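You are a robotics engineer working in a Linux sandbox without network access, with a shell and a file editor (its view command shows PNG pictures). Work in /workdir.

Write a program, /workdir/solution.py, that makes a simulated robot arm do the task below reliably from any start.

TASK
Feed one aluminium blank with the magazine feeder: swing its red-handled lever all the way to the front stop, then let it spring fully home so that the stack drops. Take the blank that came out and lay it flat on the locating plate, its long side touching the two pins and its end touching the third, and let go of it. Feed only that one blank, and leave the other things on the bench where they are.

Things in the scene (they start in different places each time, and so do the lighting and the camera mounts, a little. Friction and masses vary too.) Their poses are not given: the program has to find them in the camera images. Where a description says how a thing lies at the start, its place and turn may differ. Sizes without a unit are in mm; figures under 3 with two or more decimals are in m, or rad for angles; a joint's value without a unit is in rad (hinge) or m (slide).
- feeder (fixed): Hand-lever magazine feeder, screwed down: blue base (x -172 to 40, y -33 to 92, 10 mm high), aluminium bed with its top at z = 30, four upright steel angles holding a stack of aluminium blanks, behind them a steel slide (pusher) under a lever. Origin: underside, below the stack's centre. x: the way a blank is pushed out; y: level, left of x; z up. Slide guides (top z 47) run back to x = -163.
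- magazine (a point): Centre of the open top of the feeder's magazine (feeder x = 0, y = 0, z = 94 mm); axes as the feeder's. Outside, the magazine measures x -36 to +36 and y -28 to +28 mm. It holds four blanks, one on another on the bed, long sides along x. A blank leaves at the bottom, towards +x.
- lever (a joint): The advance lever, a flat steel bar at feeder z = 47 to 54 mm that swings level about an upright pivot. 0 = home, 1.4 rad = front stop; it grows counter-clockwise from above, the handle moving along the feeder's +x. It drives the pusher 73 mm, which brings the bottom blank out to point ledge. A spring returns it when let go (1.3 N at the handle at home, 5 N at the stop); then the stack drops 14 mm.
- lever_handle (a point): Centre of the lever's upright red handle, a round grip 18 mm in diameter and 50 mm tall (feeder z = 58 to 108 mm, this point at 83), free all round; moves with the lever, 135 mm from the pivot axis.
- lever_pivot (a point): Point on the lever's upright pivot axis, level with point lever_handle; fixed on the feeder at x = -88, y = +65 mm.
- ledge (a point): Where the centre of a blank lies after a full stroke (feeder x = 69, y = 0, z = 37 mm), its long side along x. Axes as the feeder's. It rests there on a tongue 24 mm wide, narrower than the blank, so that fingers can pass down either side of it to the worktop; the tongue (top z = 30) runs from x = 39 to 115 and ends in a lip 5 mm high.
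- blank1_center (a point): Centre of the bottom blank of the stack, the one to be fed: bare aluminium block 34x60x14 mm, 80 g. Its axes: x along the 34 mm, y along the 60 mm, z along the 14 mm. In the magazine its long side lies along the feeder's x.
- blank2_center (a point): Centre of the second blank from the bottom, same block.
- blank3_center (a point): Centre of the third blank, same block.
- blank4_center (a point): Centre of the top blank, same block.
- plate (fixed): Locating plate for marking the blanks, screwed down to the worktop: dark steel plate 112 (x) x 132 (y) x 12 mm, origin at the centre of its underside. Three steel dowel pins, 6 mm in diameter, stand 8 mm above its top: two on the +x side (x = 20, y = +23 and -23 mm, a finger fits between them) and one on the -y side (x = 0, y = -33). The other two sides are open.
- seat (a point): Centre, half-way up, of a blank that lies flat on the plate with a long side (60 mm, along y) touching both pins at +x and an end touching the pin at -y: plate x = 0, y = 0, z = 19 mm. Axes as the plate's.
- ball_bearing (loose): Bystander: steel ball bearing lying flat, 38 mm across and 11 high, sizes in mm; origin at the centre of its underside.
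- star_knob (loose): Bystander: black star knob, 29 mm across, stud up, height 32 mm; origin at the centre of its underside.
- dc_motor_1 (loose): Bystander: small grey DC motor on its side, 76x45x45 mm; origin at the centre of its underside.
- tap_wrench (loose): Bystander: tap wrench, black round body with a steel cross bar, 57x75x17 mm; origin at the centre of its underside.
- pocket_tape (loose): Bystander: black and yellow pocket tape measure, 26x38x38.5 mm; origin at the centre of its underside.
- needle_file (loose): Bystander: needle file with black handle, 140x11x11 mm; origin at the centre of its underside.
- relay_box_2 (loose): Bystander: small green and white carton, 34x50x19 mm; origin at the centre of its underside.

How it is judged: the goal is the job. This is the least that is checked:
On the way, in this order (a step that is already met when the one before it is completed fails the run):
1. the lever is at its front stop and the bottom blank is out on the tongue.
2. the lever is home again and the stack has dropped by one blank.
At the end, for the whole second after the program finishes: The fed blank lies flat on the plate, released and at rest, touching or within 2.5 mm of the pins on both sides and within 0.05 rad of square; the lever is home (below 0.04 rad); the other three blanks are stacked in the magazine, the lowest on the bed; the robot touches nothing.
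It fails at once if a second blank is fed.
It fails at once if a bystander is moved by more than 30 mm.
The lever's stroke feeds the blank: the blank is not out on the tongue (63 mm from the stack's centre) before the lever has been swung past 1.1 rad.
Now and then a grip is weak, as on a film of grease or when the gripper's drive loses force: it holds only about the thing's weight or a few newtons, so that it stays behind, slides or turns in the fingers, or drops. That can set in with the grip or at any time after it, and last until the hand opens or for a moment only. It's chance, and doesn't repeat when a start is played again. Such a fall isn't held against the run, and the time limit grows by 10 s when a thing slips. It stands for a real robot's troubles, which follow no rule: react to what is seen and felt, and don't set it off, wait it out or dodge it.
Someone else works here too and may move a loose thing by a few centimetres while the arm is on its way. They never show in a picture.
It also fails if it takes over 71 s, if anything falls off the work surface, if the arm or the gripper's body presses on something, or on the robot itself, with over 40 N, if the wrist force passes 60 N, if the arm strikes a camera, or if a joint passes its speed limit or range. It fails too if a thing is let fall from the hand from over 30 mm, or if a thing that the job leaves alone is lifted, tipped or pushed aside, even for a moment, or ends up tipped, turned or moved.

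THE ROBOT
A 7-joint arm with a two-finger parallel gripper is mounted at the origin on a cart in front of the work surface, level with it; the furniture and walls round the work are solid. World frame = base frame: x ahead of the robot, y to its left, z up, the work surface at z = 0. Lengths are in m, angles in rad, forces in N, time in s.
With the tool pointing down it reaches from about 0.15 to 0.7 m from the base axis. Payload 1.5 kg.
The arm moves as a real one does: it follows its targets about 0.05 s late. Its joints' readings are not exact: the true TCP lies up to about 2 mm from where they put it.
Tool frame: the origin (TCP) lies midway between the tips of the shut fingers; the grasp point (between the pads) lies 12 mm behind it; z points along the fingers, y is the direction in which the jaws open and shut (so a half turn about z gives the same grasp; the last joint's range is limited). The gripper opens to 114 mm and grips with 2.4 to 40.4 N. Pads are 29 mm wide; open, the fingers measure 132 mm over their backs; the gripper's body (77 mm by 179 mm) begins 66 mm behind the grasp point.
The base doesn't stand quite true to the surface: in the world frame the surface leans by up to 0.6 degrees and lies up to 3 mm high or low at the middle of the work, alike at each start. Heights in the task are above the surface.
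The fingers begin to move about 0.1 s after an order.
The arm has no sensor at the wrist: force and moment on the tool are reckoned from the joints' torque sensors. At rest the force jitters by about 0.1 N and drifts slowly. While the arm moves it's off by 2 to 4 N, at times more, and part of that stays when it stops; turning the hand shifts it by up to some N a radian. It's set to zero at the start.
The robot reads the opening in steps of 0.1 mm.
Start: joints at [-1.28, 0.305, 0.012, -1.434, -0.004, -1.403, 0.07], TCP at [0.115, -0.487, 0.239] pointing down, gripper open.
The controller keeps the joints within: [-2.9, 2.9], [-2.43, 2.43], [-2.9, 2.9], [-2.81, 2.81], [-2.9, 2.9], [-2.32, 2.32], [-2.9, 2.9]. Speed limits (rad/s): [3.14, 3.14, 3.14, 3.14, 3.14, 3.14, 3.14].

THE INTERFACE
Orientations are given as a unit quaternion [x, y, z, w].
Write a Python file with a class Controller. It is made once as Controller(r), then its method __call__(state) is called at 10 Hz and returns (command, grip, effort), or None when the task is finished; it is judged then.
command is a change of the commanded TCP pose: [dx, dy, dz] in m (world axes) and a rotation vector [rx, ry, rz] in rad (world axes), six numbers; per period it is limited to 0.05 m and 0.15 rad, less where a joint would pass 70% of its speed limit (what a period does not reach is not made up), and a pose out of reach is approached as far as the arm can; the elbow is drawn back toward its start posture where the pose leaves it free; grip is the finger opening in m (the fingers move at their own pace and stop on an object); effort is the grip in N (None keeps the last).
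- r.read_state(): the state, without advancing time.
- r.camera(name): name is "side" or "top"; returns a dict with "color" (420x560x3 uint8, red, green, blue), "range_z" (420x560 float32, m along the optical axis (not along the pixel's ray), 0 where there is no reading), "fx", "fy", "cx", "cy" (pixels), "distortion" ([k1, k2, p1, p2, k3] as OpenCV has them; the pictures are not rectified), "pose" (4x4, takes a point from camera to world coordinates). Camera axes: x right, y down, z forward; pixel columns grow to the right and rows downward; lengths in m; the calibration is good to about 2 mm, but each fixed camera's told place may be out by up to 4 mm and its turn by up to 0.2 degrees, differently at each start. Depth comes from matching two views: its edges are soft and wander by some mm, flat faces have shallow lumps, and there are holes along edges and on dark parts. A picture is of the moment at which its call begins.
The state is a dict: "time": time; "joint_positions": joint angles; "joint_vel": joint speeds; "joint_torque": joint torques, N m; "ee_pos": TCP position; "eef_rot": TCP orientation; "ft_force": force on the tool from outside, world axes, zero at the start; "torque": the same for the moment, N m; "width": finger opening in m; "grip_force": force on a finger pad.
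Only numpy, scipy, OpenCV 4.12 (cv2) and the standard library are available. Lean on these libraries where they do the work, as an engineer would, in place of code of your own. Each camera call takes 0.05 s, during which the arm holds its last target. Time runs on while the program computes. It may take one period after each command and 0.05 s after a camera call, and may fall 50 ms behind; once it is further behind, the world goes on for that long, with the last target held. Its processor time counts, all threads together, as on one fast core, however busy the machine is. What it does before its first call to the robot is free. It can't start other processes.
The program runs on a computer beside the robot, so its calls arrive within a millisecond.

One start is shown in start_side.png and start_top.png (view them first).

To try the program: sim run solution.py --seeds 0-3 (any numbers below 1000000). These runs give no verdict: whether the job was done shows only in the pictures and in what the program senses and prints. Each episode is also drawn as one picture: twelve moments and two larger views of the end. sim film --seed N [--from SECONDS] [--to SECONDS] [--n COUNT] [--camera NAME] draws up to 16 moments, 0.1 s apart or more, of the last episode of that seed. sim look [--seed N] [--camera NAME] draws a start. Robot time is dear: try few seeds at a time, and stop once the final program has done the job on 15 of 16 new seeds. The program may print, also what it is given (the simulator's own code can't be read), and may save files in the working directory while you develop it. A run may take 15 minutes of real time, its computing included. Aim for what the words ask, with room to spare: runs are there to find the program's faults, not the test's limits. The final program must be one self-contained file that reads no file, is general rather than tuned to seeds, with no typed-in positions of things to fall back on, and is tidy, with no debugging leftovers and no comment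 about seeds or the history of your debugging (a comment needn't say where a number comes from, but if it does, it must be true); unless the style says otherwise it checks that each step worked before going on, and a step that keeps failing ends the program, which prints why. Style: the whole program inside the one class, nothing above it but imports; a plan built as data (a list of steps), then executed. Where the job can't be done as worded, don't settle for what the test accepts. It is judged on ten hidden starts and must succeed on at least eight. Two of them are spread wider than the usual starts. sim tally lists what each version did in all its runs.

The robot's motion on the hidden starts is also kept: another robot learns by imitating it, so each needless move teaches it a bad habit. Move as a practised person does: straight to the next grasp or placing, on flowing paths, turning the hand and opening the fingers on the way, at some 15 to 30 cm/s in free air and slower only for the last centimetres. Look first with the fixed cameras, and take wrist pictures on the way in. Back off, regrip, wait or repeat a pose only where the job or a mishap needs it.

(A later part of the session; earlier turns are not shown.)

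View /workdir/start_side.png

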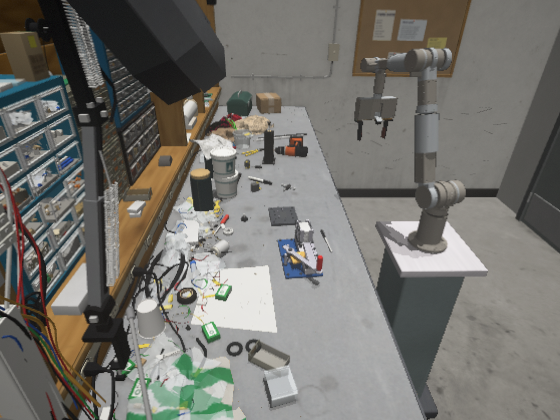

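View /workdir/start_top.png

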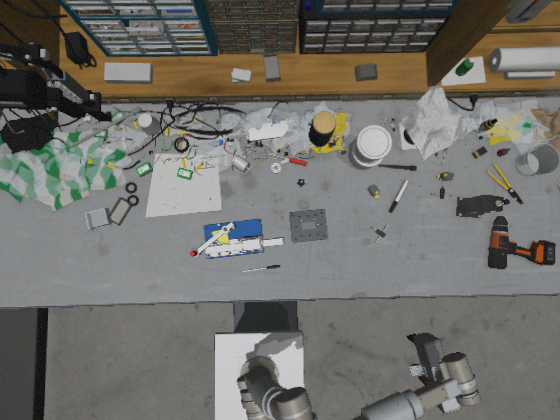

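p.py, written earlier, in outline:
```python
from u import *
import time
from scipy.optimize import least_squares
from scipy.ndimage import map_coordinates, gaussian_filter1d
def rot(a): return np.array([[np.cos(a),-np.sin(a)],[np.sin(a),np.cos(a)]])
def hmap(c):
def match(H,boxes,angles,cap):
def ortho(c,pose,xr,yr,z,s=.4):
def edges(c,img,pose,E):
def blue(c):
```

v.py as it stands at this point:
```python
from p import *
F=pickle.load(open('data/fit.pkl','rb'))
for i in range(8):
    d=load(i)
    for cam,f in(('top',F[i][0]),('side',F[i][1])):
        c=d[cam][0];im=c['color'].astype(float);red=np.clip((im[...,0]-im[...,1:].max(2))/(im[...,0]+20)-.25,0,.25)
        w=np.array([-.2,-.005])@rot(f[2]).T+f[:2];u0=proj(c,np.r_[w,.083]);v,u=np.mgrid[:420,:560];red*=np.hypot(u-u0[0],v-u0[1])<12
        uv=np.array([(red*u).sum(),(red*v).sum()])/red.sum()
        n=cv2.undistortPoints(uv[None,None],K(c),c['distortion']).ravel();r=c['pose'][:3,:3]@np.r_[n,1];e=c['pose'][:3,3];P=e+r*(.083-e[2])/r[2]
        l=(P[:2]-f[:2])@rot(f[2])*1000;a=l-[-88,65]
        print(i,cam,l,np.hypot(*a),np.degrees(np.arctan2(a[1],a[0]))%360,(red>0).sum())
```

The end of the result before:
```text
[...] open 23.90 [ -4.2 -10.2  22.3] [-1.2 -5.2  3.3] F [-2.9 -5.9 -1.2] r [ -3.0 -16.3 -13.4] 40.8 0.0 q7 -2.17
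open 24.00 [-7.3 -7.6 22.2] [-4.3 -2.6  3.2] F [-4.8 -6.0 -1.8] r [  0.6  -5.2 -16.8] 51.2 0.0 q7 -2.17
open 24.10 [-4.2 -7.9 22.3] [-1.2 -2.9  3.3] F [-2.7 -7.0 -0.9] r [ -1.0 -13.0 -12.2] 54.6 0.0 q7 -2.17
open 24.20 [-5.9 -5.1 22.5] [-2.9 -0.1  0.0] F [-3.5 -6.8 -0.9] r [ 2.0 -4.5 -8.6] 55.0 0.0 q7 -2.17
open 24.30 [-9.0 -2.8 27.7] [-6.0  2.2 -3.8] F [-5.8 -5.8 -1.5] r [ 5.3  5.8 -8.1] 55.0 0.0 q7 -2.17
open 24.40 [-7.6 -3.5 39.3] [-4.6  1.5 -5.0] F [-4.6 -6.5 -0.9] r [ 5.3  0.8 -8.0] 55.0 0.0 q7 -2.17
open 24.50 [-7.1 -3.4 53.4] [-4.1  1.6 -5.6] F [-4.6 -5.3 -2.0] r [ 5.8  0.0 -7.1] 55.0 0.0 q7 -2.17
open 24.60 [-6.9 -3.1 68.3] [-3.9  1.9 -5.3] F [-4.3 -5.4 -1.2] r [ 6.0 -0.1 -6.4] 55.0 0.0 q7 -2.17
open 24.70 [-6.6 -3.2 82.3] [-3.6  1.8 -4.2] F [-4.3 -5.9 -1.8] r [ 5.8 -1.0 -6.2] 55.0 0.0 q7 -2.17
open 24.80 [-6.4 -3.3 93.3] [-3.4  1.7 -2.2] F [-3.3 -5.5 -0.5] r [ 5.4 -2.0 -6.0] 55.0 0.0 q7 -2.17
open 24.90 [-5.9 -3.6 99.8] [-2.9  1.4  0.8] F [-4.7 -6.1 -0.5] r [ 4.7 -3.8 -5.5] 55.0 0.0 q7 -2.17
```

View /workdir/pics/film_9_0.png

```bash
cd /workdir; cp data/exp.pkl data/exp0.pkl; cat > v.py <<'E'
from p import *
L,f,pl,P=pickle.load(open('data/exp.pkl','rb'))
z=lambda a:cv2.resize(a[...,::-1],None,fx=3,fy=3,interpolation=cv2.INTER_CUBIC)
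cv2.imwrite('a.png',np.vstack([np.hstack([z(P[i]['top']['color'][130:300,140:380]),z(P[i]['side']['color'][150:320,200:370])]) for i in(0,1,3,4)]))
E
python3 v.py
```

View /workdir/a.png

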